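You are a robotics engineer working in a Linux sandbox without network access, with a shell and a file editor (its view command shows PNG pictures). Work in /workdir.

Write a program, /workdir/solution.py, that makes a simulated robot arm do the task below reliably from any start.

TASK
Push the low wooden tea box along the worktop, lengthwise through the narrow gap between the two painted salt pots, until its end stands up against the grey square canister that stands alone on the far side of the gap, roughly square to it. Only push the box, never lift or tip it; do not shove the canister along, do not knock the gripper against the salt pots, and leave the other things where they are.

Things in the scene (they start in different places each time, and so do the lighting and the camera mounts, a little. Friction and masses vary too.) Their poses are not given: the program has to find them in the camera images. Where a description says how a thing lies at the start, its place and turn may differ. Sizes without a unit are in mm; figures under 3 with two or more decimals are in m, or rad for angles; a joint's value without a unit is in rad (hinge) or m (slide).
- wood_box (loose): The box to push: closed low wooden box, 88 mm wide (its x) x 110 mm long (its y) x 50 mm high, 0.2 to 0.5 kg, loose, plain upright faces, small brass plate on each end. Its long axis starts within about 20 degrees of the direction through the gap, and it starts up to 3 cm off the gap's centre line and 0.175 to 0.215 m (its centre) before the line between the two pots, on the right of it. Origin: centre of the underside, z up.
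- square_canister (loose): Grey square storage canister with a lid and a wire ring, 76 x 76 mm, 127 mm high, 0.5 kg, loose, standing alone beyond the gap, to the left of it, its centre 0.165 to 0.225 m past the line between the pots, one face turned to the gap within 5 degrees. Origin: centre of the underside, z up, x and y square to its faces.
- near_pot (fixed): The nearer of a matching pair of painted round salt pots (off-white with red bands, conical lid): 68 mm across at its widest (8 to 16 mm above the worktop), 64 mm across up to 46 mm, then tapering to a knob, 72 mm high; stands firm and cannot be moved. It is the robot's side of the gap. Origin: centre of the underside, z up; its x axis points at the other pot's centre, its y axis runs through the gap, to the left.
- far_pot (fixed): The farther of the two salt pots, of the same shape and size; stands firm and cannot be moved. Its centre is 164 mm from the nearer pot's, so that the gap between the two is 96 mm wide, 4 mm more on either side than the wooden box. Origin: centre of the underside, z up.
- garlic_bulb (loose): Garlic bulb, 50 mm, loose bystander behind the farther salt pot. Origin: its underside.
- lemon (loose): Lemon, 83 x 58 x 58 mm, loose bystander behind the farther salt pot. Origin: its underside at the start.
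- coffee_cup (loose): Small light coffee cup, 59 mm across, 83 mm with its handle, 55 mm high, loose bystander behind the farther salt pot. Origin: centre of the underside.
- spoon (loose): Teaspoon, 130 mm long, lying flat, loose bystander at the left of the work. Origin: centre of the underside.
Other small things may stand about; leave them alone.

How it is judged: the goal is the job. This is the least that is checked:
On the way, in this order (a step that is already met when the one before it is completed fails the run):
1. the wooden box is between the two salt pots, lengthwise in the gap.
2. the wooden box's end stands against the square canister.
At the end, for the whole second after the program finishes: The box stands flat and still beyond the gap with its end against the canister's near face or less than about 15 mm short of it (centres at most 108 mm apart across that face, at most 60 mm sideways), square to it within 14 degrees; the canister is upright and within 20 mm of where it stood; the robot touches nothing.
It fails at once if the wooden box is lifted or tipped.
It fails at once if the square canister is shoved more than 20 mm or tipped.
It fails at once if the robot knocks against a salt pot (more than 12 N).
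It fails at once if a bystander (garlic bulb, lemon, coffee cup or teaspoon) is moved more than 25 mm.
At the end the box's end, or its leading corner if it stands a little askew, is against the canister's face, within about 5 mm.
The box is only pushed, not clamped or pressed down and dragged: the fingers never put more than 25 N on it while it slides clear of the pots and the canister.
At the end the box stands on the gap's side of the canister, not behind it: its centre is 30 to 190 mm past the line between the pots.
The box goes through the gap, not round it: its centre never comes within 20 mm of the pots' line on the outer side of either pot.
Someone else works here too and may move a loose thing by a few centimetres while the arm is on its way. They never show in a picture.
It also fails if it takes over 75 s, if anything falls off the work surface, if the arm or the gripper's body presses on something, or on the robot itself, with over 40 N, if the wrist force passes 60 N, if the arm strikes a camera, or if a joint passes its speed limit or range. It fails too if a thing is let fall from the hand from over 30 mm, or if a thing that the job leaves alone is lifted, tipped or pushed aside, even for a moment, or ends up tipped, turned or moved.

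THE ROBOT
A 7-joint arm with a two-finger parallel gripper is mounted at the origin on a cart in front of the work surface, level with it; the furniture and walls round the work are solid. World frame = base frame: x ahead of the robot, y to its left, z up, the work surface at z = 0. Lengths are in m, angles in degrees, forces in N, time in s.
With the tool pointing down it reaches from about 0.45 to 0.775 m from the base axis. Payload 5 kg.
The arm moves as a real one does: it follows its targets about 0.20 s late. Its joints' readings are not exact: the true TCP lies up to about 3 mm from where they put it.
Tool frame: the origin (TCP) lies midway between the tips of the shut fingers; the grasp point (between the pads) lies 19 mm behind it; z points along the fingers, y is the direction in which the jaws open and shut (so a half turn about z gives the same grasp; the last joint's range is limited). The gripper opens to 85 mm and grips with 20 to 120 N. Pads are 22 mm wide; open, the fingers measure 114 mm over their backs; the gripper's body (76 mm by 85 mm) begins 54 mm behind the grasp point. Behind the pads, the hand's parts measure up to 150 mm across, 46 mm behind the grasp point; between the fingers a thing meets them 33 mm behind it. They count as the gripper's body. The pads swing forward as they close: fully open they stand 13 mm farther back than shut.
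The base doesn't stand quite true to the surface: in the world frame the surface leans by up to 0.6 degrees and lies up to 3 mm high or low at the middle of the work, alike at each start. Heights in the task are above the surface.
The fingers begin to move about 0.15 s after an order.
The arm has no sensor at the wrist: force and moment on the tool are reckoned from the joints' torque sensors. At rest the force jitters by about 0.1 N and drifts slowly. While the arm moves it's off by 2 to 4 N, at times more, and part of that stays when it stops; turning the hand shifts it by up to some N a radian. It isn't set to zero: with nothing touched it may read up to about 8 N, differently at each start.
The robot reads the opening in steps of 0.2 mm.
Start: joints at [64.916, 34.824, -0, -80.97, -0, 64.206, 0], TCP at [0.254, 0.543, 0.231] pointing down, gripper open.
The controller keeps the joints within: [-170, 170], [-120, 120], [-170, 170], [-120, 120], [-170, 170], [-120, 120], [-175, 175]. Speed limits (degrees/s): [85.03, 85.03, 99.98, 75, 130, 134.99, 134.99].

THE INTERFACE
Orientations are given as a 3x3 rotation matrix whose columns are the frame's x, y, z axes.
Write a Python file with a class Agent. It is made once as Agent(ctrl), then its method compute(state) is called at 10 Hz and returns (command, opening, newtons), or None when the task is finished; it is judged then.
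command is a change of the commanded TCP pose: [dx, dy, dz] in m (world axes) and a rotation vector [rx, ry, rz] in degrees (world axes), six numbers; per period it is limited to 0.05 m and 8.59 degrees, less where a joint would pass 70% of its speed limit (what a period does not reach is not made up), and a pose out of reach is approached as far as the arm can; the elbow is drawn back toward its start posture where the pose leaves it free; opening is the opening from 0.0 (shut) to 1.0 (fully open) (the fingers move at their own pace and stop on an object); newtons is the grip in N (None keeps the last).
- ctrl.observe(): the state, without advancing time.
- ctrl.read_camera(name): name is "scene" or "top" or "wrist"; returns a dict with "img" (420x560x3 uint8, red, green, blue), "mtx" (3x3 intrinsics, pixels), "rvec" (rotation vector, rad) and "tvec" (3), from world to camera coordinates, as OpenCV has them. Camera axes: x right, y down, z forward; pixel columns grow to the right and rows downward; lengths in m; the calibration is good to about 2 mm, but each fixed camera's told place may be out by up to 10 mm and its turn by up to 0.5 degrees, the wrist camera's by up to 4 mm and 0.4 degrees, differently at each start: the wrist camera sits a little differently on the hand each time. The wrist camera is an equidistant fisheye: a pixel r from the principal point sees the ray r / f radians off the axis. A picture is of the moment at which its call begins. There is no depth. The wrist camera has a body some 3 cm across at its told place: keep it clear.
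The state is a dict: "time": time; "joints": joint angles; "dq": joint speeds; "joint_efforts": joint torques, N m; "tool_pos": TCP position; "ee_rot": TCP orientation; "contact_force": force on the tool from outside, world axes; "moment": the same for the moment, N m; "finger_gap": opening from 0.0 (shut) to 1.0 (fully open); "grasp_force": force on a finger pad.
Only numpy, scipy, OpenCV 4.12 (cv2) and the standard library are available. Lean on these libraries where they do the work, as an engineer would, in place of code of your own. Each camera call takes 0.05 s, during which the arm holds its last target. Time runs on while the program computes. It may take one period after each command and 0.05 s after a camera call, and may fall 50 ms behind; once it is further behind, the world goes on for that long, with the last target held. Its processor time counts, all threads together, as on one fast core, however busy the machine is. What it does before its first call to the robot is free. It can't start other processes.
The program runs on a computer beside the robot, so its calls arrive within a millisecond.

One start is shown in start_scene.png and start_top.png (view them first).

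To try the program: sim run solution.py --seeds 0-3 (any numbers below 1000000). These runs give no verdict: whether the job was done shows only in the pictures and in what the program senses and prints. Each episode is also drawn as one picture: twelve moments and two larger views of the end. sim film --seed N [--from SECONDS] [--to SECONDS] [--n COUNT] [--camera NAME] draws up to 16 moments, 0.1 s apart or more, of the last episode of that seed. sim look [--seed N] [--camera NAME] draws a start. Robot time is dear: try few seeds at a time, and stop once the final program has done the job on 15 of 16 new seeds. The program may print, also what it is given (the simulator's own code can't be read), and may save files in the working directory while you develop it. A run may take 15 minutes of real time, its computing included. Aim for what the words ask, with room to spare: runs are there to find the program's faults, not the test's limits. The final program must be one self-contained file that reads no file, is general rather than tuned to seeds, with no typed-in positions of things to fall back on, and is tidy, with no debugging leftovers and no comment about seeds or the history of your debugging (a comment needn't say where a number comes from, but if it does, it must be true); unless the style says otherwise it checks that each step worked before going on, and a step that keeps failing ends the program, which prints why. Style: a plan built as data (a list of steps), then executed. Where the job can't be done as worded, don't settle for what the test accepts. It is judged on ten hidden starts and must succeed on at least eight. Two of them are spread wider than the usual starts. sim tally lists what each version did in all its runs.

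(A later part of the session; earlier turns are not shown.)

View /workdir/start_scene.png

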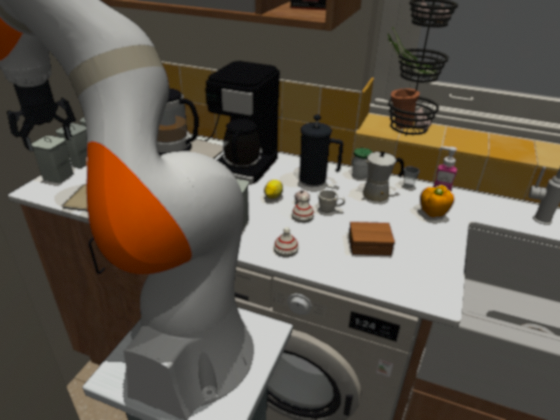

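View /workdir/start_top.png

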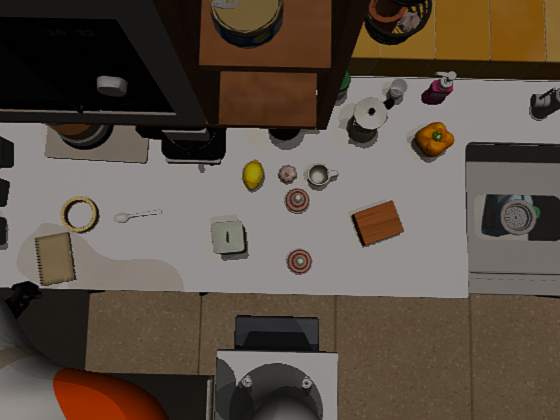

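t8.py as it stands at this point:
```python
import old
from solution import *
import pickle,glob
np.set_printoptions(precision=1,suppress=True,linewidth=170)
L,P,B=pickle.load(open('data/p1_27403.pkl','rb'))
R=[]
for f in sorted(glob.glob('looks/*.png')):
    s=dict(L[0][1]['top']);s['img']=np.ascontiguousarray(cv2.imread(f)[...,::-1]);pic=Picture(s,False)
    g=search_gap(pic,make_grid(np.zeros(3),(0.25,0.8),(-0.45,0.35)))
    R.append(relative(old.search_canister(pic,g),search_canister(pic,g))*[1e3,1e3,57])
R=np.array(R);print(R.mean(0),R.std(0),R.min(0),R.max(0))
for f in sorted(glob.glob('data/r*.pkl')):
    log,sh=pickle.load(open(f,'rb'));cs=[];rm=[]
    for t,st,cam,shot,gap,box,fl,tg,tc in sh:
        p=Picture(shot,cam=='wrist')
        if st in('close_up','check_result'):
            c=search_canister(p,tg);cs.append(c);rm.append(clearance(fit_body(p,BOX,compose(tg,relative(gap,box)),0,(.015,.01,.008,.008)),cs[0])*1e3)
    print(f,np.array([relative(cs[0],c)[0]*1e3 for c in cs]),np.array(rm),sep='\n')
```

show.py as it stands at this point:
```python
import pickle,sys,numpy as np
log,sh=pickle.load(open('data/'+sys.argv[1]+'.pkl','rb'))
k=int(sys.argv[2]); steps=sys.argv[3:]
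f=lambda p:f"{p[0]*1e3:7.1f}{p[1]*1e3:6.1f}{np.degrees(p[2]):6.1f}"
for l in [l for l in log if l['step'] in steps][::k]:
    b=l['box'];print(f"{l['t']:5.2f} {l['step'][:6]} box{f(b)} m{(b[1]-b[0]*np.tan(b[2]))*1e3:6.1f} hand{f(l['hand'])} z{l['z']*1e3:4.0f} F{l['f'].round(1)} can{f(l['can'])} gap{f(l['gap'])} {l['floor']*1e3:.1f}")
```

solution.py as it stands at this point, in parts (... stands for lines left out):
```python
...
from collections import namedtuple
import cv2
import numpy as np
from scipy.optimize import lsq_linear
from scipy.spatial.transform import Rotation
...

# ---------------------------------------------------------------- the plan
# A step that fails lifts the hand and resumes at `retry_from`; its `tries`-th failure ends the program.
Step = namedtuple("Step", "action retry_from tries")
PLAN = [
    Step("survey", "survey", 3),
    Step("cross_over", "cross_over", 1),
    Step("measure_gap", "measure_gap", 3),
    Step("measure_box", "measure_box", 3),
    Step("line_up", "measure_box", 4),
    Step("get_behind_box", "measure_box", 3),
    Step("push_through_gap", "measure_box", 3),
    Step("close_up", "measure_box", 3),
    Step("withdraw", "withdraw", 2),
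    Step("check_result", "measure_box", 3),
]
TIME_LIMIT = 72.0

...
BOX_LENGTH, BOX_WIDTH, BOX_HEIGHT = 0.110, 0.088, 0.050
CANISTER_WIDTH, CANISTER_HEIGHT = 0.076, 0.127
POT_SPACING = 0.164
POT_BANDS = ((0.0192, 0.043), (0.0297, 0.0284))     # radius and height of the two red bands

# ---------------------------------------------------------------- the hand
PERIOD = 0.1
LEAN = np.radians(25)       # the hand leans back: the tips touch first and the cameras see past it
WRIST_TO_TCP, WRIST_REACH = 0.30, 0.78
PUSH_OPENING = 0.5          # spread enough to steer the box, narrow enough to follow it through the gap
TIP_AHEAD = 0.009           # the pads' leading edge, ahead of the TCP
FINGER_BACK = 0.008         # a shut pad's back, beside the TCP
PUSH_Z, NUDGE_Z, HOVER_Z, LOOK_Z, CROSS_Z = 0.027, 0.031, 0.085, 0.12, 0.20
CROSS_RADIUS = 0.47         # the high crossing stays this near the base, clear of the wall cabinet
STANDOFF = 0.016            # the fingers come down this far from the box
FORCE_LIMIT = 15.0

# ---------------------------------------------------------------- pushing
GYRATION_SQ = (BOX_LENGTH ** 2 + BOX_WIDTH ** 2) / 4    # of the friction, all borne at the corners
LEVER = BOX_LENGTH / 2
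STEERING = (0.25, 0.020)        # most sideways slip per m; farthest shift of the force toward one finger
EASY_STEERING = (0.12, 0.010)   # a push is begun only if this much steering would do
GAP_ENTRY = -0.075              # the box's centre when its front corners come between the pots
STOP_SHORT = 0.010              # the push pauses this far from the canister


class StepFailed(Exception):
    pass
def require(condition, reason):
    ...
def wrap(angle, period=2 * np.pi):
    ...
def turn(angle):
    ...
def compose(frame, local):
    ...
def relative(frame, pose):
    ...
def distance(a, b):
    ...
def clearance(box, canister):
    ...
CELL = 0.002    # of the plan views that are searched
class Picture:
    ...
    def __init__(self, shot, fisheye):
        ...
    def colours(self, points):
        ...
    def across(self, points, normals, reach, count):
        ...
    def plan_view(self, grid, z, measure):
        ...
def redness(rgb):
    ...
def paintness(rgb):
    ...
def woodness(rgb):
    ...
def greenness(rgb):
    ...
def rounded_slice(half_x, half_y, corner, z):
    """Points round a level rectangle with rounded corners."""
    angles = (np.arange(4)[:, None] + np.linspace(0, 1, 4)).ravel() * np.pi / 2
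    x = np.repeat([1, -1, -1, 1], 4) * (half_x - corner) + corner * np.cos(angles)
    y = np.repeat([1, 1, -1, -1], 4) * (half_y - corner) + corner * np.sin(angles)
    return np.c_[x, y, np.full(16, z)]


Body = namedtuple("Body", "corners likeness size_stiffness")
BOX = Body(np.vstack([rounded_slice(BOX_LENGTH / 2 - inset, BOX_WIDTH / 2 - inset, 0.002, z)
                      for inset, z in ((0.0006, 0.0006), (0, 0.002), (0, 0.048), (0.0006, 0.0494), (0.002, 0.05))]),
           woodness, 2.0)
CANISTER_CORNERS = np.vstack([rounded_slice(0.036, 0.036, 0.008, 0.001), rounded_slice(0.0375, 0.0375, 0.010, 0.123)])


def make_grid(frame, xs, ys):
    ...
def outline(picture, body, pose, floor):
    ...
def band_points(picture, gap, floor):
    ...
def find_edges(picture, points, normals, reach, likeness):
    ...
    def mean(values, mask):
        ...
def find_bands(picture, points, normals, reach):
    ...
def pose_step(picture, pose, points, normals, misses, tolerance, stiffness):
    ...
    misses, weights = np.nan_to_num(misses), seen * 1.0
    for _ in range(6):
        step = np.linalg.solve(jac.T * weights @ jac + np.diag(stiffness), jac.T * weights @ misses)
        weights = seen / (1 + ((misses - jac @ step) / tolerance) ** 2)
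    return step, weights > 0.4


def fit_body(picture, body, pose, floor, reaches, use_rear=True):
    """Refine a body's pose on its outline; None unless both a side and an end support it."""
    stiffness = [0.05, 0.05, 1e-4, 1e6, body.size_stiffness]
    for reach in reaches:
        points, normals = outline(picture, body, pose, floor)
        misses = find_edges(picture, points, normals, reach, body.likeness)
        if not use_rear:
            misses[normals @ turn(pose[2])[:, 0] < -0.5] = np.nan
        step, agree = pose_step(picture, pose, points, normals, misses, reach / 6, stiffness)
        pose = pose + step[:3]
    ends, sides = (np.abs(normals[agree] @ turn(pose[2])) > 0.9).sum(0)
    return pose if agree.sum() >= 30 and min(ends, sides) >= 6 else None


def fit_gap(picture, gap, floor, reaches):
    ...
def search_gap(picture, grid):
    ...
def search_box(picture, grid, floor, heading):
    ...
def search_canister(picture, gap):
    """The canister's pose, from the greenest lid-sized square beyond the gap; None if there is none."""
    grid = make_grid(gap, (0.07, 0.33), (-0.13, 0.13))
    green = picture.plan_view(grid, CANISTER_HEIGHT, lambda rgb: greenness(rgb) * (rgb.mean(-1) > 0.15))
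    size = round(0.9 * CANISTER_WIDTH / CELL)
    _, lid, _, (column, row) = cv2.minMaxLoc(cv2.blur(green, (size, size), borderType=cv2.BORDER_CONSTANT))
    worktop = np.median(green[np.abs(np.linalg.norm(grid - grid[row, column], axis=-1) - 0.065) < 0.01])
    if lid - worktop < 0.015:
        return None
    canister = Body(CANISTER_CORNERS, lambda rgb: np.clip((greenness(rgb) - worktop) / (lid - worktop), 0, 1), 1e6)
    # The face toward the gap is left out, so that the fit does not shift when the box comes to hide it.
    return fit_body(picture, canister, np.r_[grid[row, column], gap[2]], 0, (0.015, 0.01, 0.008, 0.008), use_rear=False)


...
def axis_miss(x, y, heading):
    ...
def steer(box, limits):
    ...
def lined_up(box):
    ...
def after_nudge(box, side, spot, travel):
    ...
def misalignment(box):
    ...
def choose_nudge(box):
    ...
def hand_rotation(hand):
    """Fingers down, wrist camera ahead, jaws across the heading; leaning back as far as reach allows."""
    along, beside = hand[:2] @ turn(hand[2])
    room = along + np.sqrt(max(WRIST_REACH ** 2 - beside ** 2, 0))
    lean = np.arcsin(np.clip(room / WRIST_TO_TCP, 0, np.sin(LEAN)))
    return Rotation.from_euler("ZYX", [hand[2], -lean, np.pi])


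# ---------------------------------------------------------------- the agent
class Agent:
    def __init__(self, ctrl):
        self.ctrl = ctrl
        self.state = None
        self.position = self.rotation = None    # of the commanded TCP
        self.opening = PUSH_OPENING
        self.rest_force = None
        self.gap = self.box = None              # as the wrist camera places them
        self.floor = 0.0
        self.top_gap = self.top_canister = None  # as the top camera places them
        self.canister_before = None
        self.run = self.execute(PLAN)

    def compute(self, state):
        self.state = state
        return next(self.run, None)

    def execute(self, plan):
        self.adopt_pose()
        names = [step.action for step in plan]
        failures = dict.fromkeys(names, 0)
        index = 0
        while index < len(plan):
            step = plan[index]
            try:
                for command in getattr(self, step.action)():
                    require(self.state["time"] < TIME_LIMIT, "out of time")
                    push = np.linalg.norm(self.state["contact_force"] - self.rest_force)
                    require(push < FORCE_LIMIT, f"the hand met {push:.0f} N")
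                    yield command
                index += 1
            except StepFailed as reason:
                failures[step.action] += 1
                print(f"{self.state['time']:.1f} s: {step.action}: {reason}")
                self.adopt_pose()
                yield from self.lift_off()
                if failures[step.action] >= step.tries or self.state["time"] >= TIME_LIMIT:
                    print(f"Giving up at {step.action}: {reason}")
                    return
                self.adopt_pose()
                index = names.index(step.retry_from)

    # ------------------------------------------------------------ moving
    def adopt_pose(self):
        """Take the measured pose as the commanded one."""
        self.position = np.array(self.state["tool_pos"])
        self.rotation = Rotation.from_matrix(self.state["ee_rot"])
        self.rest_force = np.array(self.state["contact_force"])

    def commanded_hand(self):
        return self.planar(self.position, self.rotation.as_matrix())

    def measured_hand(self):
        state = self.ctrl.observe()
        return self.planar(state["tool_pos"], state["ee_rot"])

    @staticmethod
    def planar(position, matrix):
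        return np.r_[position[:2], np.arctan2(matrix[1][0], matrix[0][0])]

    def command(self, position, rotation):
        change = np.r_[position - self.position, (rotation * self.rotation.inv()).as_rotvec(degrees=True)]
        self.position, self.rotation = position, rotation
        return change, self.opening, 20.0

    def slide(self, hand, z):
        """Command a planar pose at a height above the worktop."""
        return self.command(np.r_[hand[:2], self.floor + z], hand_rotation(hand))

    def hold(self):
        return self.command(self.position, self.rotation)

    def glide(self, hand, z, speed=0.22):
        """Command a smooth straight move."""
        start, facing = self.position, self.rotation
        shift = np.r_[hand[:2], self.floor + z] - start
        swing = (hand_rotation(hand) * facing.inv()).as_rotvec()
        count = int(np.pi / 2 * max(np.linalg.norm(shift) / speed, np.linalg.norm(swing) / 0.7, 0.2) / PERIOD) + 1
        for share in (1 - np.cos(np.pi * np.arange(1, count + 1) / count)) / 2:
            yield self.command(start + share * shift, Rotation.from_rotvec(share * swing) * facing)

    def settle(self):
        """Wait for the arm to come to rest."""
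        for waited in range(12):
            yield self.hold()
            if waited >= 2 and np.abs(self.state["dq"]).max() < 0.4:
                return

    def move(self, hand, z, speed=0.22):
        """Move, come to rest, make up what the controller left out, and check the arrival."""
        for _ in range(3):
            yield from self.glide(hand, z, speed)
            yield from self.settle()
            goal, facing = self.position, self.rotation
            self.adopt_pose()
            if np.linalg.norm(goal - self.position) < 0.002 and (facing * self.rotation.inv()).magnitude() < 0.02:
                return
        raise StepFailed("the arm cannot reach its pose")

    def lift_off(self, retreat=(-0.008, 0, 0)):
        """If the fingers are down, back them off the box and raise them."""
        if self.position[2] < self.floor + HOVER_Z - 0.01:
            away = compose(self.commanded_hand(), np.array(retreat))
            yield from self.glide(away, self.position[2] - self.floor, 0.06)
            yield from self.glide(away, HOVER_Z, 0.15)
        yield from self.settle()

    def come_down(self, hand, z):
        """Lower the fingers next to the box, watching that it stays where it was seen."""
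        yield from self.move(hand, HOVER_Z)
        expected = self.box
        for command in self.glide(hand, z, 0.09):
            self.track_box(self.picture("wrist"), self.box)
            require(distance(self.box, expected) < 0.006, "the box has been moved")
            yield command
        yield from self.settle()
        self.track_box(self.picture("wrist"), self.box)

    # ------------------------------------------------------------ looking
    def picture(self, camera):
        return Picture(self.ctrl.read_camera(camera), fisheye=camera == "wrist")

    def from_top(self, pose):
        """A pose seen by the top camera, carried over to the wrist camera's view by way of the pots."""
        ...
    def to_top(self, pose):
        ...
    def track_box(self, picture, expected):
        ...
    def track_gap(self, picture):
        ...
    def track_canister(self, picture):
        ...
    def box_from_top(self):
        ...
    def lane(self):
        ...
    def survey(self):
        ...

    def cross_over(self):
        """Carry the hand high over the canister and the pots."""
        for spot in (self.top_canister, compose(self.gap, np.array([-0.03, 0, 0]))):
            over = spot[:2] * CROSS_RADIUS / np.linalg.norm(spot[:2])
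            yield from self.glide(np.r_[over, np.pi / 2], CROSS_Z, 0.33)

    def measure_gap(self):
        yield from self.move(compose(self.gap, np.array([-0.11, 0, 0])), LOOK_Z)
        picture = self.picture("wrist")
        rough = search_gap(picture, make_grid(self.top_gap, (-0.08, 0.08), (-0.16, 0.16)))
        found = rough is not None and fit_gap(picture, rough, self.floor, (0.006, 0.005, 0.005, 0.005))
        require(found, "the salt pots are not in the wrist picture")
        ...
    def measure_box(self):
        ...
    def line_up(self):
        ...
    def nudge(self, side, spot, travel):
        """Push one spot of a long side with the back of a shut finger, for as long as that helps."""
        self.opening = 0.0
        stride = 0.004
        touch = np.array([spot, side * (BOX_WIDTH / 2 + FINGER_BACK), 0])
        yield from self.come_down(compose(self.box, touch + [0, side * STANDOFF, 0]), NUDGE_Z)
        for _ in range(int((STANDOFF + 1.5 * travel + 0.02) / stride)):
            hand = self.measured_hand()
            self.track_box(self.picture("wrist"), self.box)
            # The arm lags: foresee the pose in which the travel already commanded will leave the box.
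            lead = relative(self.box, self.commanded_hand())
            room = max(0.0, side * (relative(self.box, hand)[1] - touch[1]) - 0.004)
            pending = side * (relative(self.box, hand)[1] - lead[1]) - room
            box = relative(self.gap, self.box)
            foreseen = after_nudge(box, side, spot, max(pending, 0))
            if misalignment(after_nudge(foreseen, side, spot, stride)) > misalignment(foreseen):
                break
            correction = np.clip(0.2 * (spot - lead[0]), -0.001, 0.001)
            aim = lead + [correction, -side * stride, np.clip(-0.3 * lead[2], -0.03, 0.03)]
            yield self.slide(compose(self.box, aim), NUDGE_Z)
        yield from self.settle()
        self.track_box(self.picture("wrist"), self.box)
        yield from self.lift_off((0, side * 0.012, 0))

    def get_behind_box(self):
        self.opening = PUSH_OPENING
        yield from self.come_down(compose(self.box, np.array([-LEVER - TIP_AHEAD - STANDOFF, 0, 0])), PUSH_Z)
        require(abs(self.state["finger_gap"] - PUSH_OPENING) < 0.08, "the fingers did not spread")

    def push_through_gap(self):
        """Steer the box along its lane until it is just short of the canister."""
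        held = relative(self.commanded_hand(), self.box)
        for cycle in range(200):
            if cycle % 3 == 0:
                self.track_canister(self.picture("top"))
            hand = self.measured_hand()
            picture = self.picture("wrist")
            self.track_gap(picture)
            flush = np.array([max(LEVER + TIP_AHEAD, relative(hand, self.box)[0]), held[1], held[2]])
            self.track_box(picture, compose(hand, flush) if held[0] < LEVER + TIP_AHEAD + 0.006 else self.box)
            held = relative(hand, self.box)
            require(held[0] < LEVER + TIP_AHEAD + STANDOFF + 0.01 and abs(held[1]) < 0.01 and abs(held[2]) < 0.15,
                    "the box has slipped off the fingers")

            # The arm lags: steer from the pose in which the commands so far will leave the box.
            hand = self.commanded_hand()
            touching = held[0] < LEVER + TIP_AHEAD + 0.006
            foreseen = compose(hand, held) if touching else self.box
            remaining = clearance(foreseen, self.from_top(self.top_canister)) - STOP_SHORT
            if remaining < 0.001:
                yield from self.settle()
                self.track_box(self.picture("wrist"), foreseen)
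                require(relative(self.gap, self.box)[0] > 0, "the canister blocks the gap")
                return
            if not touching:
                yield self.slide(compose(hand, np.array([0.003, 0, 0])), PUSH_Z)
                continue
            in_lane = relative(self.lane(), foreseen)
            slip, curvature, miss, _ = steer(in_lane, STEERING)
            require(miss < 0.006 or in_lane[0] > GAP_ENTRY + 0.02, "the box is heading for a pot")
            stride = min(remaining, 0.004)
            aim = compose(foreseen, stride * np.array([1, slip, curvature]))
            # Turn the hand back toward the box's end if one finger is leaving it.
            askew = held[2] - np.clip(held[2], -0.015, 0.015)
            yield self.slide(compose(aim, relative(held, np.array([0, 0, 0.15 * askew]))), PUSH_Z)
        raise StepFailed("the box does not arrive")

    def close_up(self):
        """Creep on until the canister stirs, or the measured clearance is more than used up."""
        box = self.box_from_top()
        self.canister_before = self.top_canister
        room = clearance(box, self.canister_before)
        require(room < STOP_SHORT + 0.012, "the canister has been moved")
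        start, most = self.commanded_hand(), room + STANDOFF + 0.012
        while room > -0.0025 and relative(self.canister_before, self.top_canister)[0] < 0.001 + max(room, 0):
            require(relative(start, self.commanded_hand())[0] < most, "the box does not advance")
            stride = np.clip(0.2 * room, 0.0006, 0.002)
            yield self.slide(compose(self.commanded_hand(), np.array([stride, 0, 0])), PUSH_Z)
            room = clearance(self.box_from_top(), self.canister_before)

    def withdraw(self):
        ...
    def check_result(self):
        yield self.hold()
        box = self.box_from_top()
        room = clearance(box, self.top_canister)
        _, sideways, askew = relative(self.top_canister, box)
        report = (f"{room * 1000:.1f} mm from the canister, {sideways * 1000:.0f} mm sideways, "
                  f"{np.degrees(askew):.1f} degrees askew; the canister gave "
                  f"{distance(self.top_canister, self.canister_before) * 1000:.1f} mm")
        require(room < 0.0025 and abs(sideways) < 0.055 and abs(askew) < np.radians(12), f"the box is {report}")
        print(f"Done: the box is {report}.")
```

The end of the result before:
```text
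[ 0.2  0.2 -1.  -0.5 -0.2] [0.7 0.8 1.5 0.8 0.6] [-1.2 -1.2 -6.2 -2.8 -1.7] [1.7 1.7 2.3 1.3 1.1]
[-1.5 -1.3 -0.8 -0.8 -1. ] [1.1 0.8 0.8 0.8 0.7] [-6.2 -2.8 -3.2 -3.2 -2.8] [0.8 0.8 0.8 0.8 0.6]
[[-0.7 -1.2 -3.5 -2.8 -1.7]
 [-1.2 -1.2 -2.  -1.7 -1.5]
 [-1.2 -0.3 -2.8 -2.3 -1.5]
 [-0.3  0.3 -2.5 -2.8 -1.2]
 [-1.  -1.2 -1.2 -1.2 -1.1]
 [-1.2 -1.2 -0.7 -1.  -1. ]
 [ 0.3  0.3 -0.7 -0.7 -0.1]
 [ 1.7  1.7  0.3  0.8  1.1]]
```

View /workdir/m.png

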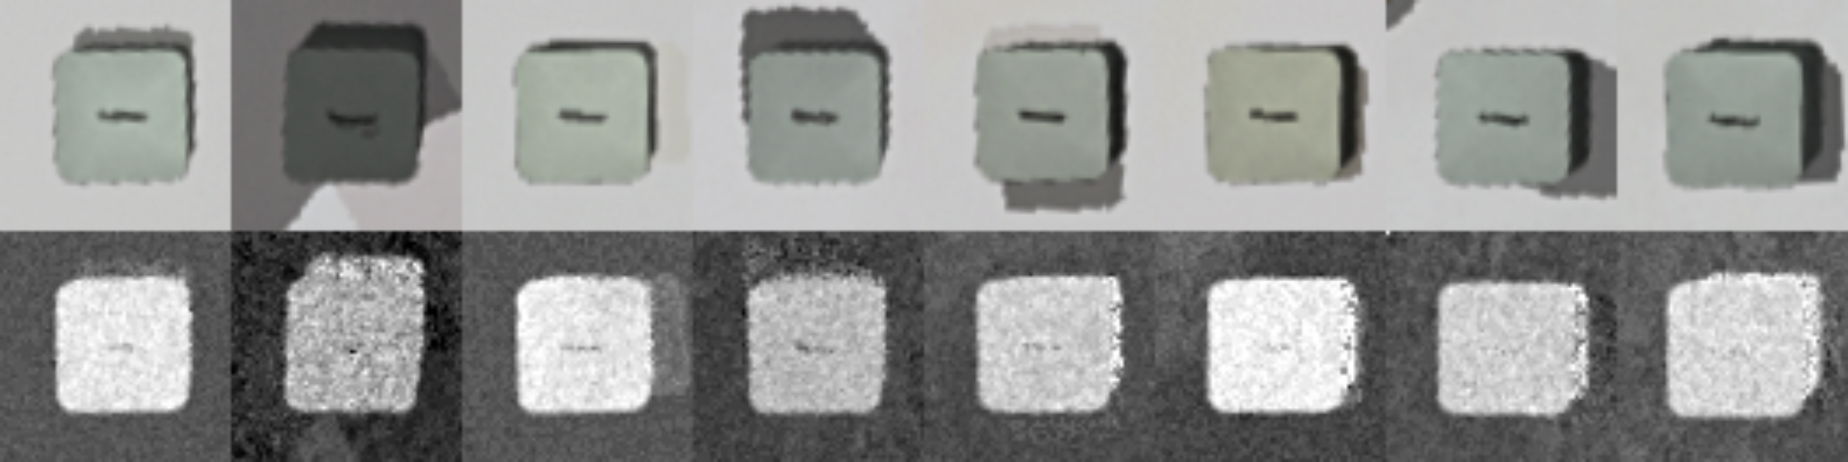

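```bash
cd /workdir; python3 - <<'E'
s=open('solution.py').read()
def rep(a,b):
    global s
    assert s.count(a)==1,a
    s=s.replace(a,b)
rep('body.size_stiffness]','1e6 if far_edges_only else 20 if picture.fisheye else 0.5]')
rep('"corners likeness size_stiffness")','"corners likeness")')
rep('           woodness, 2.0)','           woodness)')
rep('(lid - worktop), 0, 1), 1e6)','(lid - worktop), 0, 1))')
rep('use_rear=True','far_edges_only=False')
rep('''        if not use_rear:
            misses[normals @ turn(pose[2])[:, 0] < -0.5] = np.nan
''','''        if far_edges_only:
            misses[normals @ turn(pose[2]) @ [1, -1] < 0.5] = np.nan
''')
rep('''    # The face toward the gap is left out, so that the fit does not shift when the box comes to hide it.
    return fit_body(picture, canister, np.r_[grid[row, column], gap[2]], 0, (0.015, 0.01, 0.008, 0.008), use_rear=False)''','''    # The face toward the robot is too dark to show its colour, and the box comes to hide the one toward the gap.
    rough = np.r_[grid[row, column], gap[2]]
    return fit_body(picture, canister, rough, 0, (0.02, 0.015, 0.01, 0.008, 0.008), far_edges_only=True)''')
rep('agree.sum() >= 30 and min','agree.sum() >= 24 and min')
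rep("FINGER_BACK = 0.008         # a shut pad's back","FINGER_BACK = 0.016         # a shut finger's back")
rep("STANDOFF = 0.016 ","STANDOFF = 0.014 ")
rep("PUSH_OPENING = 0.5  ","PUSH_OPENING = 0.45 ")
rep('''        while room > -0.0025 and relative(self.canister_before, self.top_canister)[0] < 0.001 + max(room, 0):
''','''        stirred = 0
        while room > -0.004 and stirred < 2:
''')
rep('''self.canister_before)

    def withdraw''','''self.canister_before)
            stirred = stirred + 1 if relative(self.canister_before, self.top_canister)[0] > 0.0007 else 0

    def withdraw''')
rep('room < 0.0025 and','room < 0.003 and')
open('solution.py','w').write(s)
E
python3 t8.py
```

```text
[0.1 0.5 0.1] [0.7 0.8 0.5] [-1.5 -1.4 -1.3] [1.6 2.7 1.4]
data/r1_4687.pkl
[ 0.   0.1 -0.1 -0.  -0.2 -0.1 -0.1 -0.1 -0.1  0.  -0.   0.   0.5  1.1  1.6]
[13.5 13.3 12.  10.2  8.5  6.8  4.9  3.5  2.3  1.2  0.6  0.1 -0.4 -1.2 -1.8]
data/r2_4723.pkl
[ 0.   0.1  0.2  0.1  0.1  0.1  0.1  0.1  0.   0.1  0.1 -0.   0.2  0.1  0.3]
[14.7 14.5 13.3 11.4  9.5  7.4  5.7  4.2  3.2  2.6  2.2  1.8  1.4  1.   0.7]
data/r3_4514.pkl
[ 0.   0.   0.3  0.   0.3  0.2 -0.  -0.1  0.1  0.   0.2  0.   0.4  0.7  1.1]
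[12.1 12.  10.7  8.9  6.9  5.   3.5  2.3  1.6  1.   0.5  0.1 -0.5 -1.1 -1.8]
data/r4_4753.pkl
[ 0.  -0.1 -0.1 -0.1 -0.1 -0.1 -0.1 -0.2  0.   0.1  0.6  1.2  1.6]
[11.6 11.4 10.3  8.7  7.   5.1  3.1  1.7  0.6 -0.  -0.6 -1.2 -1.8]
```

```bash
cd /workdir; python3 - <<'E'
s=open('solution.py').read()
def rep(a,b):
    global s
    assert s.count(a)==1,a
    s=s.replace(a,b)
def between(a,b,new):
    global s
    i=s.index(a);j=s.index(b,i);s=s[:i]+new+s[j:]
rep('> 0.0007 else','> 0.0006 else')
between('    def come_down','    # ------------------------------------------------------------ looking','''    def come_down(self, place, z):
        """Lower the fingers to a place in the box's frame, watching that the box stays put."""
        yield from self.move(compose(self.box, place), HOVER_Z)
        self.track_box(self.picture("wrist"), self.box)
        expected = self.box
        for command in self.glide(compose(expected, place), z, 0.09):
            yield command
            self.track_box(self.picture("wrist"), expected)
            require(distance(self.box, expected) < 0.006, "the box has been moved")
        yield from self.settle()
        self.track_box(self.picture("wrist"), self.box)

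''')
rep('self.come_down(compose(self.box, touch + [0, side * STANDOFF, 0]), NUDGE_Z)','self.come_down(touch + [0, side * STANDOFF, 0], NUDGE_Z)')
rep('self.come_down(compose(self.box, np.array([-LEVER - TIP_AHEAD - STANDOFF, 0, 0])), PUSH_Z)','self.come_down(np.array([-CONTACT - STANDOFF, 0, 0]), PUSH_Z)')
rep('LEVER = BOX_LENGTH / 2\n','LEVER = BOX_LENGTH / 2\nCONTACT = LEVER + TIP_AHEAD     # from the TCP to the centre of the box it pushes\n')
between('            # The arm lags: foresee','            if misalignment(after','''            # The arm lags: foresee the pose in which the travel already commanded will leave the box.
            lead = relative(self.box, self.commanded_hand())
            pending = min(side * relative(self.box, hand)[1], abs(touch[1]) + 0.004) - side * lead[1]
            foreseen = after_nudge(relative(self.gap, self.box), side, spot, max(pending, 0))
''')
between('        held = relative(self.commanded_hand(), self.box)','            # The arm lags: steer','''        touching = False
        for cycle in range(200):
            if cycle % 3 == 0:
                self.track_canister(self.picture("top"))
            hand = self.measured_hand()
            picture = self.picture("wrist")
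            self.track_gap(picture)
            self.track_box(picture, compose(hand, held) if touching else self.box)
            held = relative(hand, self.box)
            touching = held[0] < CONTACT + 0.006
            require(held[0] < CONTACT + STANDOFF + 0.01 and abs(held[1]) < 0.01 and abs(held[2]) < 0.15,
                    "the box has slipped off the fingers")

''')
rep('''            touching = held[0] < LEVER + TIP_AHEAD + 0.006
''','')
rep('        touching = False\n','        held, touching = None, False\n')
open('solution.py','w').write(s)
E
cat > fake.py <<'E'

_B=Agent
class Agent(_B):
    # shifts the believed box pose, which to the program looks like the box having been moved
    done=set()
    def compute(s,st):
        if s.box is not None:
            x=relative(s.gap,s.box)[0]; z=st['tool_pos'][2]
            for k,c,d in (('a',s.cur=='measure_gap',(.035,.02,.15)),('b',s.cur in('get_behind_box',) and z<.10,(-.03,0,0)),('c',s.cur=='push_through_gap' and x>-.16,None)):
                if c and k not in s.done:
                    s.done=s.done|{k}; print('FAKE',k)
                    if d: s.box=compose(s.box,np.array(d))
                    else: s.lose=True
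        return super().compute(st)
    def track_box(s,p,e):
        if getattr(s,'lose',False): s.lose=False; e=compose(e,np.array([0,.03,0]))
        return super().track_box(p,e)
E
rm data/r*; cat solution.py tail.py > dbg.py; cat dbg.py fake.py > dbg2.py; sim run dbg.py --seeds 135; sim run dbg.py --seeds 100; sim run dbg2.py --seeds 120
```

```text
seed 135: ran (42.3 s)
  peaks (forces smoothed over 0.04 s; joint_speed as a share of its limit): {'wrist_N': 3.51, 'joint_speed': 0.69}
  printed:
      0.0 survey  
      0.1 cross_over  (-192.5,-23.0,-13.4d)
      3.4 measure_gap  (-192.5,-23.0,-13.4d)
      7.0 measure_box  (-192.5,-23.0,-13.4d)
      9.5 line_up  (-189.9,-23.5,-13.4d)
      9.5 nudge [-1.     0.036  0.036] (-189.9,-23.5,-13.4d)
      18.1 measure_box  (-192.1,13.5,-3.7d)
      20.3 get_behind_box  (-191.6,10.2,-3.4d)
      23.2 push_through_gap  (-191.2,10.3,-3.6d)
      37.2 close_up  (114.9,-3.7,-1.6d)
      39.2 withdraw  (126.6,-5.6,-1.8d)
      40.9 check_result  (126.6,-5.6,-1.8d)
    Done: the box is -0.3 mm from the canister, -21 mm sideways, -1.6 degrees askew; the canister gave 2.1 mm.
    saved r1_4696
seed 135 drawn, picture: /workdir/pics/film_13_135.png
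1 run
seed 100: ran (31.5 s)
  peaks (forces smoothed over 0.04 s; joint_speed as a share of its limit): {'wrist_N': 8.31, 'joint_speed': 0.68}
  printed:
      0.0 survey  
      0.1 cross_over  (-209.2,-13.7,-8.6d)
      3.4 measure_gap  (-209.2,-13.7,-8.6d)
      5.5 measure_box  (-209.2,-13.7,-8.6d)
      7.9 line_up  (-205.8,-13.6,-8.7d)
      7.9 get_behind_box  (-205.8,-13.6,-8.7d)
      12.4 push_through_gap  (-205.9,-13.2,-8.7d)
      26.4 close_up  (96.1,-0.4,0.4d)
      28.4 withdraw  (107.9,-2.9,-0.0d)
      30.1 check_result  (107.9,-2.9,-0.0d)
    Done: the box is -0.7 mm from the canister, 4 mm sideways, -1.1 degrees askew; the canister gave 1.9 mm.
    saved r2_4887
seed 100 drawn, picture: /workdir/pics/film_14_100.png
1 run
seed 120: ran (45.2 s)
  peaks (forces smoothed over 0.04 s; joint_speed as a share of its limit): {'wrist_N': 3.16, 'joint_speed': 0.65}
  printed:
      0.0 survey  
      0.1 cross_over  (-190.2,-29.8,-1.1d)
      4.0 measure_gap  (-190.2,-29.8,-1.1d)
    FAKE a
      6.5 measure_box  (-154.8,-10.5,7.5d)
      8.6 line_up  (-188.7,-29.9,-1.1d)
      8.6 nudge [-1.     0.018  0.02 ] (-188.7,-29.9,-1.1d)
      15.9 measure_box  (-189.9,-5.4,0.4d)
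      17.3 get_behind_box  (-189.4,-8.0,0.4d)
    FAKE b
    18.1 s: get_behind_box: the box is not where it was
      18.5 measure_box  (-219.4,-8.2,0.4d)
      19.3 line_up  (-189.1,-8.4,0.4d)
      19.3 get_behind_box  (-189.1,-8.4,0.4d)
      22.2 push_through_gap  (-190.1,-7.7,0.3d)
    FAKE c
    24.6 s: push_through_gap: the box is not where it was
      26.2 measure_box  (-157.9,-6.3,1.8d)
      27.1 line_up  (-149.7,-6.2,2.0d)
      27.1 get_behind_box  (-149.7,-6.2,2.0d)
      30.1 push_through_gap  (-149.8,-5.8,2.0d)
      40.5 close_up  (73.1,-2.7,-1.5d)
      42.2 withdraw  (82.7,-3.7,-1.4d)
      43.8 check_result  (82.7,-3.7,-1.4d)
    Done: the box is 0.2 mm from the canister, -11 mm sideways, -1.3 degrees askew; the canister gave 2.3 mm.
    saved r3_4867
seed 120 drawn, picture: /workdir/pics/film_15_120.png
1 run
```

```bash
cd /workdir; python3 - <<'E'
import pickle,numpy as np
np.set_printoptions(precision=1,suppress=True,linewidth=170)
log,sh=pickle.load(open('data/r2_4887.pkl','rb'))
for l in log:
    if l['step'] in('get_behind_box','close_up','withdraw') or (l['step']=='push_through_gap' and l['t']<15): print(round(l['t'],2),l['step'][:5],l['hand']*[1e3,1e3,57.3],round(l['z']*1e3,1),l['f'],l['q'])
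log,sh=pickle.load(open('data/r1_4696.pkl','rb'))
for l in log[::2]:
    if l['t']<7.1: print(round(l['t'],2),l['step'][:5],l['hand']*[1e3,1e3,57.3],round(l['z']*1e3,1),l['f'],l['q'])
E
python3 show.py r2_4887 4 push_through_gap
```

```text
7.9 get_b [-289.2  -13.7    0. ] 120.0 [-2.  -4.2 -2.3] [ -47.2   51.7    5.9  -74.7   15.9   70.2 -135.1]
8.05 get_b [-289.1  -13.6   -0.1] 119.8 [-1.4 -4.8 -1.5] [ -47.3   51.7    6.1  -74.8   15.8   70.1 -135. ]
8.15 get_b [-288.7  -12.9   -0.7] 117.3 [-2.5 -4.2 -0.6] [ -47.5   51.6    6.2  -75.2   16.    69.5 -134.7]
8.25 get_b [-287.5  -10.8   -2.3] 110.5 [-1.8 -3.7 -0.5] [ -47.8   51.6    6.2  -76.5   16.6   67.8 -133.9]
8.35 get_b [-285.7   -7.5   -4.7] 100.7 [-1.7 -2.3 -1.3] [ -48.2   51.6    6.2  -78.3   17.4   65.5 -133. ]
8.45 get_b [-284.2   -4.5   -6.8] 92.5 [-1.5 -2.9 -1.8] [ -48.5   51.6    6.2  -79.8   18.2   63.5 -132.2]
8.55 get_b [-283.4   -2.9   -7.9] 88.1 [-2.7 -2.8 -2. ] [ -48.8   51.7    6.3  -80.7   18.5   62.4 -131.7]
8.65 get_b [-283.1   -2.3   -8.4] 86.3 [-1.1 -3.2 -1.4] [ -49.    51.7    6.4  -81.    18.6   61.9 -131.4]
8.75 get_b [-283.    -2.    -8.6] 85.5 [-1.7 -3.9 -1.5] [ -49.1   51.7    6.6  -81.2   18.5   61.7 -131.3]
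8.85 get_b [-282.9   -1.9   -8.7] 85.2 [-2.  -3.7 -2.3] [ -49.2   51.7    6.8  -81.2   18.4   61.6 -131.1]
8.95 get_b [-282.9   -1.9   -8.7] 85.1 [-1.9 -3.6 -1.6] [ -49.3   51.7    6.9  -81.2   18.3   61.6 -131. ]
9.05 get_b [-282.9   -1.8   -8.7] 85.0 [-1.6 -3.6 -1.4] [ -49.4   51.7    7.1  -81.3   18.1   61.5 -130.9]
9.15 get_b [-282.9   -1.8   -8.7] 85.0 [-1.8 -3.4 -1.4] [ -49.5   51.7    7.2  -81.3   18.    61.5 -130.9]
9.25 get_b [-282.9   -1.8   -8.7] 85.0 [-1.6 -3.7 -1.4] [ -49.6   51.7    7.4  -81.3   17.9   61.5 -130.8]
9.35 get_b [-282.9   -1.8   -8.7] 85.0 [-1.8 -3.6 -1.4] [ -49.7   51.7    7.5  -81.3   17.8   61.4 -130.7]
9.45 get_b [-282.9   -1.8   -8.7] 85.0 [-1.7 -3.6 -1.5] [ -49.8   51.7    7.6  -81.3   17.7   61.4 -130.6]
9.55 get_b [-282.9   -1.8   -8.7] 85.0 [-1.7 -3.7 -1.6] [ -49.8   51.8    7.8  -81.3   17.5   61.4 -130.6]
9.7 get_b [-282.9   -1.8   -8.7] 85.0 [-2.  -3.7 -1.4] [ -49.9   51.8    7.9  -81.3   17.4   61.4 -130.5]
9.85 get_b [-282.9   -1.8   -8.7] 84.1 [-1.4 -3.3 -1.4] [ -50.    51.9    8.   -81.3   17.3   61.3 -130.4]
10.0 get_b [-282.9   -1.8   -8.7] 81.6 [-2.5 -2.9 -0.9] [ -50.1   52.1    8.2  -81.2   17.2   61.1 -130.4]
10.15 get_b [-283.    -1.8   -8.7] 77.2 [-2.2 -3.2 -1.6] [ -50.2   52.5    8.3  -81.2   17.1   60.7 -130.5]
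10.3 get_b [-283.    -1.8   -8.7] 71.1 [-1.2 -3.2 -1.2] [ -50.2   53.1    8.4  -81.2   17.    60.1 -130.7]
10.45 get_b [-283.1   -1.7   -8.7] 63.8 [-2.5 -3.8 -0. ] [ -50.3   53.8    8.5  -81.1   17.    59.5 -130.8]
10.6 get_b [-283.1   -1.6   -8.7] 55.8 [-1.7 -2.6  0.8] [ -50.4   54.6    8.6  -81.    16.9   58.9 -131. ]
10.75 get_b [-283.2   -1.6   -8.7] 47.9 [-2.7 -3.2 -1.4] [ -50.4   55.4    8.7  -80.9   16.8   58.2 -131.2]
10.9 get_b [-283.2   -1.5   -8.7] 40.6 [-1.4 -1.6 -1.4] [ -50.5   56.2    8.7  -80.8   16.7   57.7 -131.4]
11.05 get_b [-283.2   -1.5   -8.7] 34.6 [-1.  -3.1  0.3] [ -50.6   56.8    8.8  -80.7   16.7   57.2 -131.5]
11.2 get_b [-283.3   -1.4   -8.7] 30.3 [-0.6 -3.6 -1. ] [ -50.6   57.2    8.9  -80.6   16.6   56.8 -131.6]
11.35 get_b [-283.3   -1.4   -8.7] 28.0 [-1.  -3.6 -2.1] [ -50.7   57.4    9.   -80.5   16.5   56.7 -131.6]
11.45 get_b [-283.3   -1.4   -8.7] 27.4 [-1.5 -4.1 -1.8] [ -50.7   57.5    9.1  -80.5   16.4   56.6 -131.6]
11.55 get_b [-283.3   -1.4   -8.7] 27.2 [-1.3 -4.3 -1.6] [ -50.8   57.5    9.1  -80.5   16.4   56.6 -131.5]
11.65 get_b [-283.3   -1.4   -8.7] 27.1 [-1.3 -4.2 -2.1] [ -50.8   57.6    9.2  -80.5   16.3   56.6 -131.5]
11.75 get_b [-283.3   -1.4   -8.7] 27.0 [-1.2 -4.2 -2. ] [ -50.8   57.6    9.3  -80.5   16.2   56.5 -131.5]
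11.85 get_b [-283.3   -1.4   -8.7] 27.0 [-1.3 -4.  -2.1] [ -50.9   57.6    9.3  -80.5   16.2   56.5 -131.4]
11.95 get_b [-283.3   -1.4   -8.7] 27.0 [-1.6 -4.2 -1.9] [ -50.9   57.6    9.4  -80.5   16.1   56.5 -131.4]
12.05 get_b [-283.3   -1.4   -8.7] 27.0 [-1.6 -4.2 -2.2] [ -51.    57.6    9.5  -80.5   16.    56.5 -131.3]
12.15 get_b [-283.3   -1.4   -8.7] 27.0 [-1.7 -4.1 -2. ] [ -51.    57.6    9.5  -80.5   16.    56.5 -131.3]
12.25 get_b [-283.3   -1.4   -8.7] 27.0 [-1.7 -3.9 -2.2] [ -51.    57.6    9.6  -80.5   15.9   56.5 -131.2]
12.35 get_b [-283.3   -1.4   -8.7] 27.0 [-1.8 -4.1 -2. ] [ -51.1   57.6    9.6  -80.5   15.9   56.5 -131.2]
12.45 push_ [-283.3   -1.4   -8.7] 27.0 [-1.9 -4.2 -2. ] [ -51.1   57.6    9.7  -80.5   15.8   56.5 -131.2]
12.7 push_ [-283.2   -1.5   -8.7] 27.0 [-2.2 -4.3 -1.8] [ -51.2   57.6    9.8  -80.5   15.7   56.4 -131.1]
12.85 push_ [-281.4   -1.7   -8.7] 27.0 [-2.1 -3.4 -2.1] [ -51.1   57.5    9.9  -80.7   15.7   56.3 -131. ]
13.0 push_ [-278.7   -2.1   -8.7] 27.0 [-2.8 -3.1 -1.7] [ -51.    57.4   10.   -81.    15.7   56.  -130.8]
13.2 push_ [-275.3   -2.7   -8.7] 27.0 [-3.9 -2.7 -1.4] [ -50.8   57.3   10.1  -81.4   15.8   55.7 -130.6]
13.35 push_ [-272.7   -3.1   -8.7] 27.0 [-2.7 -2.4 -2.4] [ -50.6   57.2   10.2  -81.6   15.8   55.5 -130.5]
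13.5 push_ [-269.9   -3.6   -8.7] 27.0 [-2.6 -2.2 -2.3] [ -50.5   57.1   10.3  -81.9   15.8   55.3 -130.4]
13.7 push_ [-266.    -6.2   -7.6] 27.0 [-2.7 -2.6 -1.7] [ -50.    57.2   10.4  -81.6   15.4   55.6 -130.6]
13.85 push_ [-262.8   -8.4   -6.5] 27.0 [-3.5 -3.7 -1.6] [ -49.6   57.4   10.6  -81.1   14.9   56.  -130.8]
14.0 push_ [-259.2  -10.8   -5.2] 27.0 [-4.3 -2.2 -1.7] [ -49.1   57.6   10.7  -80.7   14.5   56.5 -131.1]
14.2 push_ [-254.7  -13.3   -3.8] 27.0 [-4.  -1.4 -0.9] [ -48.6   57.8   10.9  -80.3   14.    56.9 -131.5]
14.35 push_ [-251.3  -14.8   -2.9] 27.0 [-4.4 -1.8 -1.4] [ -48.2   57.9   11.   -80.1   13.7   57.2 -131.8]
14.5 push_ [-247.5  -16.3   -1.9] 27.0 [-4.4 -2.6 -0.8] [ -47.8   58.    11.1  -79.9   13.4   57.5 -132.1]
14.7 push_ [-242.8  -17.9   -0.7] 27.0 [-3.7 -2.5 -0.6] [ -47.3   58.1   11.3  -79.7   13.    57.7 -132.4]
14.85 push_ [-239.4  -18.9    0.1] 27.0 [-3.6 -1.3 -1.3] [ -46.9   58.1   11.3  -79.6   12.8   57.9 -132.6]
26.4 close [33.2 -1.7  0.6] 27.0 [-4.1 -2.9 -0.4] [ -27.6   49.2   16.8 -103.4   20.9   35.3 -118.7]
26.6 close [33.5 -1.7  0.6] 27.0 [-4.2 -3.2 -0.7] [ -27.6   49.2   16.8 -103.4   20.9   35.3 -118.7]
26.75 close [34.7 -1.7  0.6] 27.0 [-3.9 -3.8  0. ] [ -27.5   49.2   16.8 -103.4   20.9   35.2 -118.6]
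26.9 close [36.5 -1.7  0.6] 27.0 [-4.5 -3.  -0.3] [ -27.3   49.2   16.9 -103.5   20.9   35.1 -118.4]
27.05 close [38.4 -1.6  0.6] 27.0 [-4.2 -3.7 -0.7] [ -27.2   49.2   16.9 -103.5   20.9   35.  -118.2]
27.2 close [40.3 -1.6  0.6] 27.0 [-4.1 -3.3 -1.3] [ -27.    49.2   17.  -103.6   21.    34.9 -118.1]
27.35 close [41.9 -1.6  0.6] 27.0 [-3.2 -2.8 -0.4] [ -26.8   49.2   17.  -103.6   21.    34.8 -117.9]
27.5 close [43.1 -1.6  0.6] 27.0 [-3.9 -2.  -0.3] [ -26.7   49.2   17.1 -103.7   21.    34.7 -117.8]
27.65 close [44.  -1.6  0.6] 27.0 [-3.9 -3.   1.1] [ -26.7   49.2   17.1 -103.7   21.    34.6 -117.8]
27.8 close [44.7 -1.6  0.6] 27.0 [-4.  -2.7  1.3] [ -26.6   49.2   17.1 -103.7   21.    34.6 -117.7]
27.95 close [45.3 -1.6  0.6] 27.0 [-4.9 -3.2  0.9] [ -26.6   49.2   17.2 -103.7   21.    34.6 -117.6]
28.1 close [45.8 -1.6  0.6] 27.0 [-5.8 -3.1  1.5] [ -26.5   49.2   17.2 -103.7   21.    34.5 -117.6]
28.25 close [46.4 -1.6  0.6] 27.0 [-6.4 -2.8  1.8] [ -26.5   49.2   17.2 -103.8   21.    34.5 -117.5]
28.4 withd [47.  -1.6  0.6] 27.0 [-6.2 -3.4  1.1] [ -26.4   49.2   17.2 -103.8   21.    34.4 -117.4]
28.55 withd [47.5 -1.6  0.6] 27.0 [-6.2 -3.7  0.5] [ -26.4   49.2   17.3 -103.8   21.    34.4 -117.4]
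28.65 withd [47.2 -1.6  0.6] 27.0 [-3.8 -3.4 -1.2] [ -26.4   49.2   17.3 -103.8   20.9   34.4 -117.4]
28.75 withd [45.8 -1.5  0.6] 27.0 [-2.4 -3.2 -1.8] [ -26.6   49.2   17.3 -103.7   20.9   34.5 -117.5]
28.85 withd [43.7 -1.5  0.6] 27.0 [-2.5 -3.  -1.4] [ -26.8   49.2   17.2 -103.7   20.8   34.6 -117.6]
28.95 withd [41.8 -1.5  0.6] 27.1 [-1.4 -3.4 -1.5] [ -27.    49.2   17.2 -103.6   20.7   34.8 -117.8]
29.05 withd [40.8 -1.5  0.6] 28.5 [-0.9 -3.  -3.4] [ -27.1   49.    17.2 -103.7   20.7   35.  -117.8]
29.15 withd [40.3 -1.5  0.6] 33.0 [-1.7 -3.5 -3.6] [ -27.1   48.5   17.2 -103.7   20.7   35.4 -117.6]
29.25 withd [40.2 -1.6  0.6] 40.9 [-2.5 -2.6 -4.5] [ -27.2   47.5   17.2 -103.9   20.7   36.2 -117.2]
29.35 withd [40.1 -1.7  0.6] 51.5 [-2.1 -2.9 -3. ] [ -27.1   46.2   17.2 -104.1   20.7   37.2 -116.7]
29.45 withd [40.  -1.8  0.6] 62.8 [-1.3 -2.9 -2. ] [ -27.1   44.8   17.2 -104.2   20.7   38.3 -116.2]
29.55 withd [40.  -1.8  0.6] 72.6 [-1.4 -3.5 -2. ] [ -27.1   43.6   17.2 -104.3   20.7   39.3 -115.8]
29.65 withd [40.  -1.8  0.6] 79.3 [-3.1 -3.4 -2. ] [ -27.1   42.8   17.1 -104.4   20.7   40.  -115.5]
29.75 withd [40.  -1.7  0.6] 82.7 [-2.2 -2.8 -2.4] [ -27.1   42.4   17.1 -104.4   20.7   40.4 -115.4]
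29.85 withd [40.  -1.6  0.6] 84.1 [-2.  -4.4 -2.3] [ -27.    42.2   17.1 -104.4   20.7   40.5 -115.3]
29.95 withd [40.  -1.6  0.6] 84.7 [-2.7 -4.3 -2.9] [ -27.    42.1   17.  -104.4   20.8   40.6 -115.3]
0.1 cross [628.6  31.  -42.3] 231.3 [-2.3  1.3 -1.1] [ 64.9  34.8  -0.  -81.   -0.   64.2  -0. ]
0.35 cross [627.2  30.9 -42.2] 231.2 [-1.6  1.5 -3.4] [ 64.8  34.7   0.  -81.3   0.   64.   -0.2]
0.55 cross [615.1  28.7 -41.4] 230.3 [-1.1  3.2 -2.7] [ 63.7  33.3   0.2 -83.6   0.2  62.2  -2. ]
0.75 cross [586.2  23.7 -39.7] 228.1 [-0.   4.3 -1.7] [ 60.7  30.4   0.5 -88.8   0.7  58.3  -6.8]
0.95 cross [541.8  16.  -37. ] 224.7 [ 0.3  3.3 -2. ] [ 55.5  26.4   1.2 -95.9   2.2  52.9 -15. ]
1.15 cross [486.    6.8 -33.6] 220.4 [-1.5  2.9 -3.3] [  47.6   22.3    2.3 -103.3    5.6   47.2  -27.5]
1.35 cross [424.7  -2.9 -29.9] 215.5 [-1.1  2.8 -2.6] [  37.4   19.2    3.8 -109.4   11.1   43.   -44.1]
1.55 cross [364.9 -12.2 -26.3] 210.6 [-1.3  3.6 -1.6] [  26.4   17.8    5.3 -113.2   17.9   41.2  -62.5]
1.75 cross [310.3 -20.7 -23. ] 206.4 [-0.7  2.1 -1.8] [  16.    18.1    6.3 -114.6   24.1   41.9  -79.9]
1.95 cross [266.7 -27.4 -20.2] 203.0 [-0.6  2.3 -2.2] [   8.1   19.3    6.7 -114.4   28.2   43.9  -93. ]
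2.15 cross [238.8 -31.6 -18.3] 201.1 [-2.   1.4 -1.8] [   3.3   20.6    6.7 -113.7   30.3   45.7 -100.7]
2.35 cross [225.8 -32.7 -17.6] 200.4 [-0.3  2.8 -2.6] [   1.3   21.2    6.8 -113.2   30.9   46.7 -103.8]
2.55 cross [204.  -29.4 -17.4] 200.2 [ 0.9  3.2 -2. ] [  -1.2   21.4    6.2 -113.    30.9   48.  -106.7]
2.75 cross [159.6 -21.8 -17.4] 200.2 [ 0.2  3.3 -2.2] [  -5.7   21.8    4.6 -112.2   30.3   50.8 -111.6]
2.95 cross [100.8 -11.2 -17.4] 200.2 [-0.1  3.2 -2.5] [ -11.3   23.2    2.5 -110.1   29.2   54.6 -117.6]
3.15 cross [ 42.6  -0.  -17.4] 200.2 [-1.5  2.4 -1.4] [ -16.7   25.2    0.6 -106.9   27.9   58.4 -122.9]
3.35 measu [  0.5   8.8 -17.4] 200.3 [-1.5  3.  -2.7] [ -20.5   27.    -0.4 -103.9   26.8   61.2 -126.2]
3.55 measu [-17.8  12.4 -17.1] 198.9 [-0.2  2.8 -1.3] [ -22.5   28.2   -0.3 -102.3   26.    62.3 -127.6]
3.75 measu [-32.9  11.2 -14.7] 188.1 [-0.5  2.9 -2.8] [ -24.    30.8    0.4  -99.9   24.7   63.1 -130. ]
3.95 measu [-57.6   7.5 -10. ] 166.1 [ 0.9  3.4 -1.6] [ -25.8   35.7    1.3  -95.4   22.3   64.4 -134.4]
4.15 measu [-84.2   3.5  -4.7] 141.4 [-1.   3.1 -3.4] [ -27.3   41.     2.1  -90.2   19.6   66.  -138.8]
4.35 measu [-101.1    1.2   -1.4] 125.5 [-1.3  3.2 -2.7] [ -28.3   44.4    2.7  -86.6   17.6   67.1 -141.4]
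4.55 measu [-105.8    0.6   -0.4] 121.0 [-0.2  3.2 -1.9] [ -28.8   45.4    3.2  -85.6   16.9   67.3 -142. ]
4.75 measu [-106.5    0.5   -0.3] 120.3 [ 1.   3.5 -2.5] [ -29.1   45.5    3.6  -85.5   16.5   67.3 -141.9]
4.95 measu [-106.7    0.5   -0.2] 120.2 [ 1.1  3.5 -2.1] [ -29.3   45.6    4.   -85.4   16.2   67.3 -141.7]
5.15 measu [-106.7    0.5   -0.2] 120.2 [ 1.2  3.7 -2. ] [ -29.6   45.6    4.4  -85.4   15.9   67.3 -141.5]
5.35 measu [-106.7    0.5   -0.2] 120.2 [ 1.1  3.7 -2. ] [ -29.8   45.6    4.7  -85.4   15.7   67.2 -141.4]
5.55 measu [-106.7    0.5   -0.2] 120.2 [ 1.   3.8 -2.3] [ -30.    45.6    5.   -85.4   15.5   67.2 -141.2]
5.75 measu [-107.6    0.3   -0.2] 120.2 [ 0.9  4.  -3.1] [ -30.3   45.8    5.3  -85.3   15.3   67.3 -141.2]
5.95 measu [-109.3    0.1   -0.1] 120.0 [ 0.7  2.7 -1.7] [ -30.6   46.     5.6  -84.9   15.    67.5 -141.2]
6.15 measu [-109.9    0.    -0. ] 120.0 [-0.   2.9 -1.4] [ -30.8   46.1    5.9  -84.8   14.9   67.6 -141.1]
6.35 measu [-110.    0.   -0.] 120.0 [-0.2  3.2 -1.1] [ -30.9   46.1    6.1  -84.8   14.7   67.5 -141. ]
6.55 measu [-110.    0.   -0.] 120.0 [-0.   3.3 -1.2] [ -31.1   46.1    6.3  -84.7   14.5   67.5 -140.9]
6.75 measu [-110.    0.   -0.] 120.0 [-0.1  3.6 -1.3] [ -31.2   46.1    6.5  -84.7   14.4   67.5 -140.8]
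6.95 measu [-110.   -0.   -0.] 120.0 [-0.1  3.5 -1.3] [ -31.3   46.1    6.7  -84.7   14.3   67.5 -140.7]
12.45 push_t box -205.8 -13.2  -8.7 m -44.6 hand -283.3  -1.4  -8.7 z  27 F[-1.9 -4.2 -2. ] can  199.4  -5.6   0.8 gap  496.6 -35.1  84.6 -6.4
13.20 push_t box -206.0 -13.1  -8.7 m -44.7 hand -275.3  -2.7  -8.7 z  27 F[-3.9 -2.7 -1.4] can  199.6  -5.6   0.5 gap  496.6 -35.1  84.6 -6.4
13.85 push_t box -200.8 -14.6  -6.6 m -37.7 hand -262.8  -8.4  -6.5 z  27 F[-3.5 -3.7 -1.6] can  199.6  -5.7   0.4 gap  496.6 -35.1  84.6 -6.4
14.50 push_t box -183.9 -17.7  -1.6 m -22.9 hand -247.5 -16.3  -1.9 z  27 F[-4.4 -2.6 -0.8] can  199.7  -5.6   0.5 gap  496.6 -35.1  84.6 -6.4
15.20 push_t box -168.5 -17.8   1.8 m -12.4 hand -230.8 -20.6   1.9 z  27 F[-5.  -3.2 -1.4] can  199.4  -5.6   0.8 gap  496.6 -35.1  84.6 -6.4
15.85 push_t box -153.1 -16.4   3.9 m  -5.9 hand -215.3 -21.5   4.0 z  27 F[-3.8 -3.8  0.1] can  199.5  -5.7   0.9 gap  496.6 -35.1  84.6 -6.4
16.50 push_t box -136.1 -13.9   4.8 m  -2.4 hand -199.5 -20.3   4.9 z  27 F[-4.3 -4.4  0.3] can  199.5  -5.7   0.2 gap  496.6 -35.1  84.6 -6.4
17.20 push_t box -120.8 -11.2   4.9 m  -0.9 hand -182.9 -17.4   5.0 z  27 F[-4.9 -2.5 -0.2] can  199.5  -5.7   0.7 gap  496.6 -35.1  84.6 -6.4
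17.85 push_t box -106.5  -7.6   4.2 m   0.3 hand -168.7 -13.2   4.4 z  27 F[-6.  -4.1  1.3] can  199.5  -5.7   0.8 gap  497.4 -34.3  84.6 -6.6
18.50 push_t box  -89.4  -5.0   2.9 m  -0.4 hand -152.9  -9.5   3.2 z  27 F[-5.6 -2.8  3.1] can  199.4  -5.7   0.3 gap  497.0 -34.4  84.6 -6.6
19.20 push_t box  -73.8  -3.4   2.1 m  -0.7 hand -136.1  -6.6   2.2 z  27 F[-5.9 -3.5  1.3] can  199.5  -5.7   0.1 gap  496.6 -34.6  84.6 -6.5
19.85 push_t box  -58.2  -2.2   1.4 m  -0.7 hand -120.6  -4.6   1.5 z  27 F[-5.8 -3.6  2.9] can  199.4  -5.8   0.1 gap  496.3 -34.7  84.6 -6.5
20.50 push_t box  -41.0  -1.4   1.0 m  -0.6 hand -104.8  -3.5   1.1 z  27 F[-4.4 -2.7  3.9] can  199.5  -5.7   0.4 gap  496.0 -34.8  84.5 -6.6
21.20 push_t box  -25.5  -1.1   0.8 m  -0.8 hand  -88.0  -2.9   0.9 z  27 F[-5.8 -3.6  3.8] can  199.4  -5.8   0.5 gap  495.7 -34.8  84.5 -6.6
21.85 push_t box  -10.1  -0.9   0.6 m  -0.8 hand  -72.5  -2.5   0.8 z  27 F[-5.5 -3.7  5.7] can  199.5  -5.7   0.5 gap  495.4 -34.9  84.5 -6.7
22.50 push_t box    7.5  -0.5   0.5 m  -0.6 hand  -56.5  -2.0   0.6 z  27 F[-5.5 -3.3  0.2] can  199.6  -5.6   0.3 gap  495.1 -34.9  84.4 -6.7
23.20 push_t box   22.9  -0.5   0.4 m  -0.6 hand  -39.8  -1.8   0.5 z  27 F[-3.8 -1.8  0.9] can  199.4  -5.7   0.6 gap  494.7 -34.9  84.4 -6.7
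23.85 push_t box   38.6  -0.5   0.2 m  -0.6 hand  -24.3  -1.6   0.5 z  27 F[-3.2 -3.5 -1. ] can  199.6  -5.6   0.7 gap  494.4 -34.9  84.4 -6.7
24.50 push_t box   55.8  -0.3   0.2 m  -0.5 hand   -8.4  -1.6   0.5 z  27 F[-5.1 -3.5 -0.5] can  199.5  -5.7   0.2 gap  494.0 -34.9  84.4 -6.8
25.20 push_t box   71.2  -0.5   0.4 m  -1.0 hand    8.4  -1.8   0.6 z  27 F[-3.8 -2.1 -1.2] can  199.5  -5.8   0.3 gap  493.7 -34.9  84.3 -6.8
25.85 push_t box   86.8  -0.6   0.4 m  -1.2 hand   23.9  -1.8   0.6 z  27 F[-4.3 -3.5 -0.7] can  199.5  -5.8   0.7 gap  493.4 -35.0  84.3 -6.8
```

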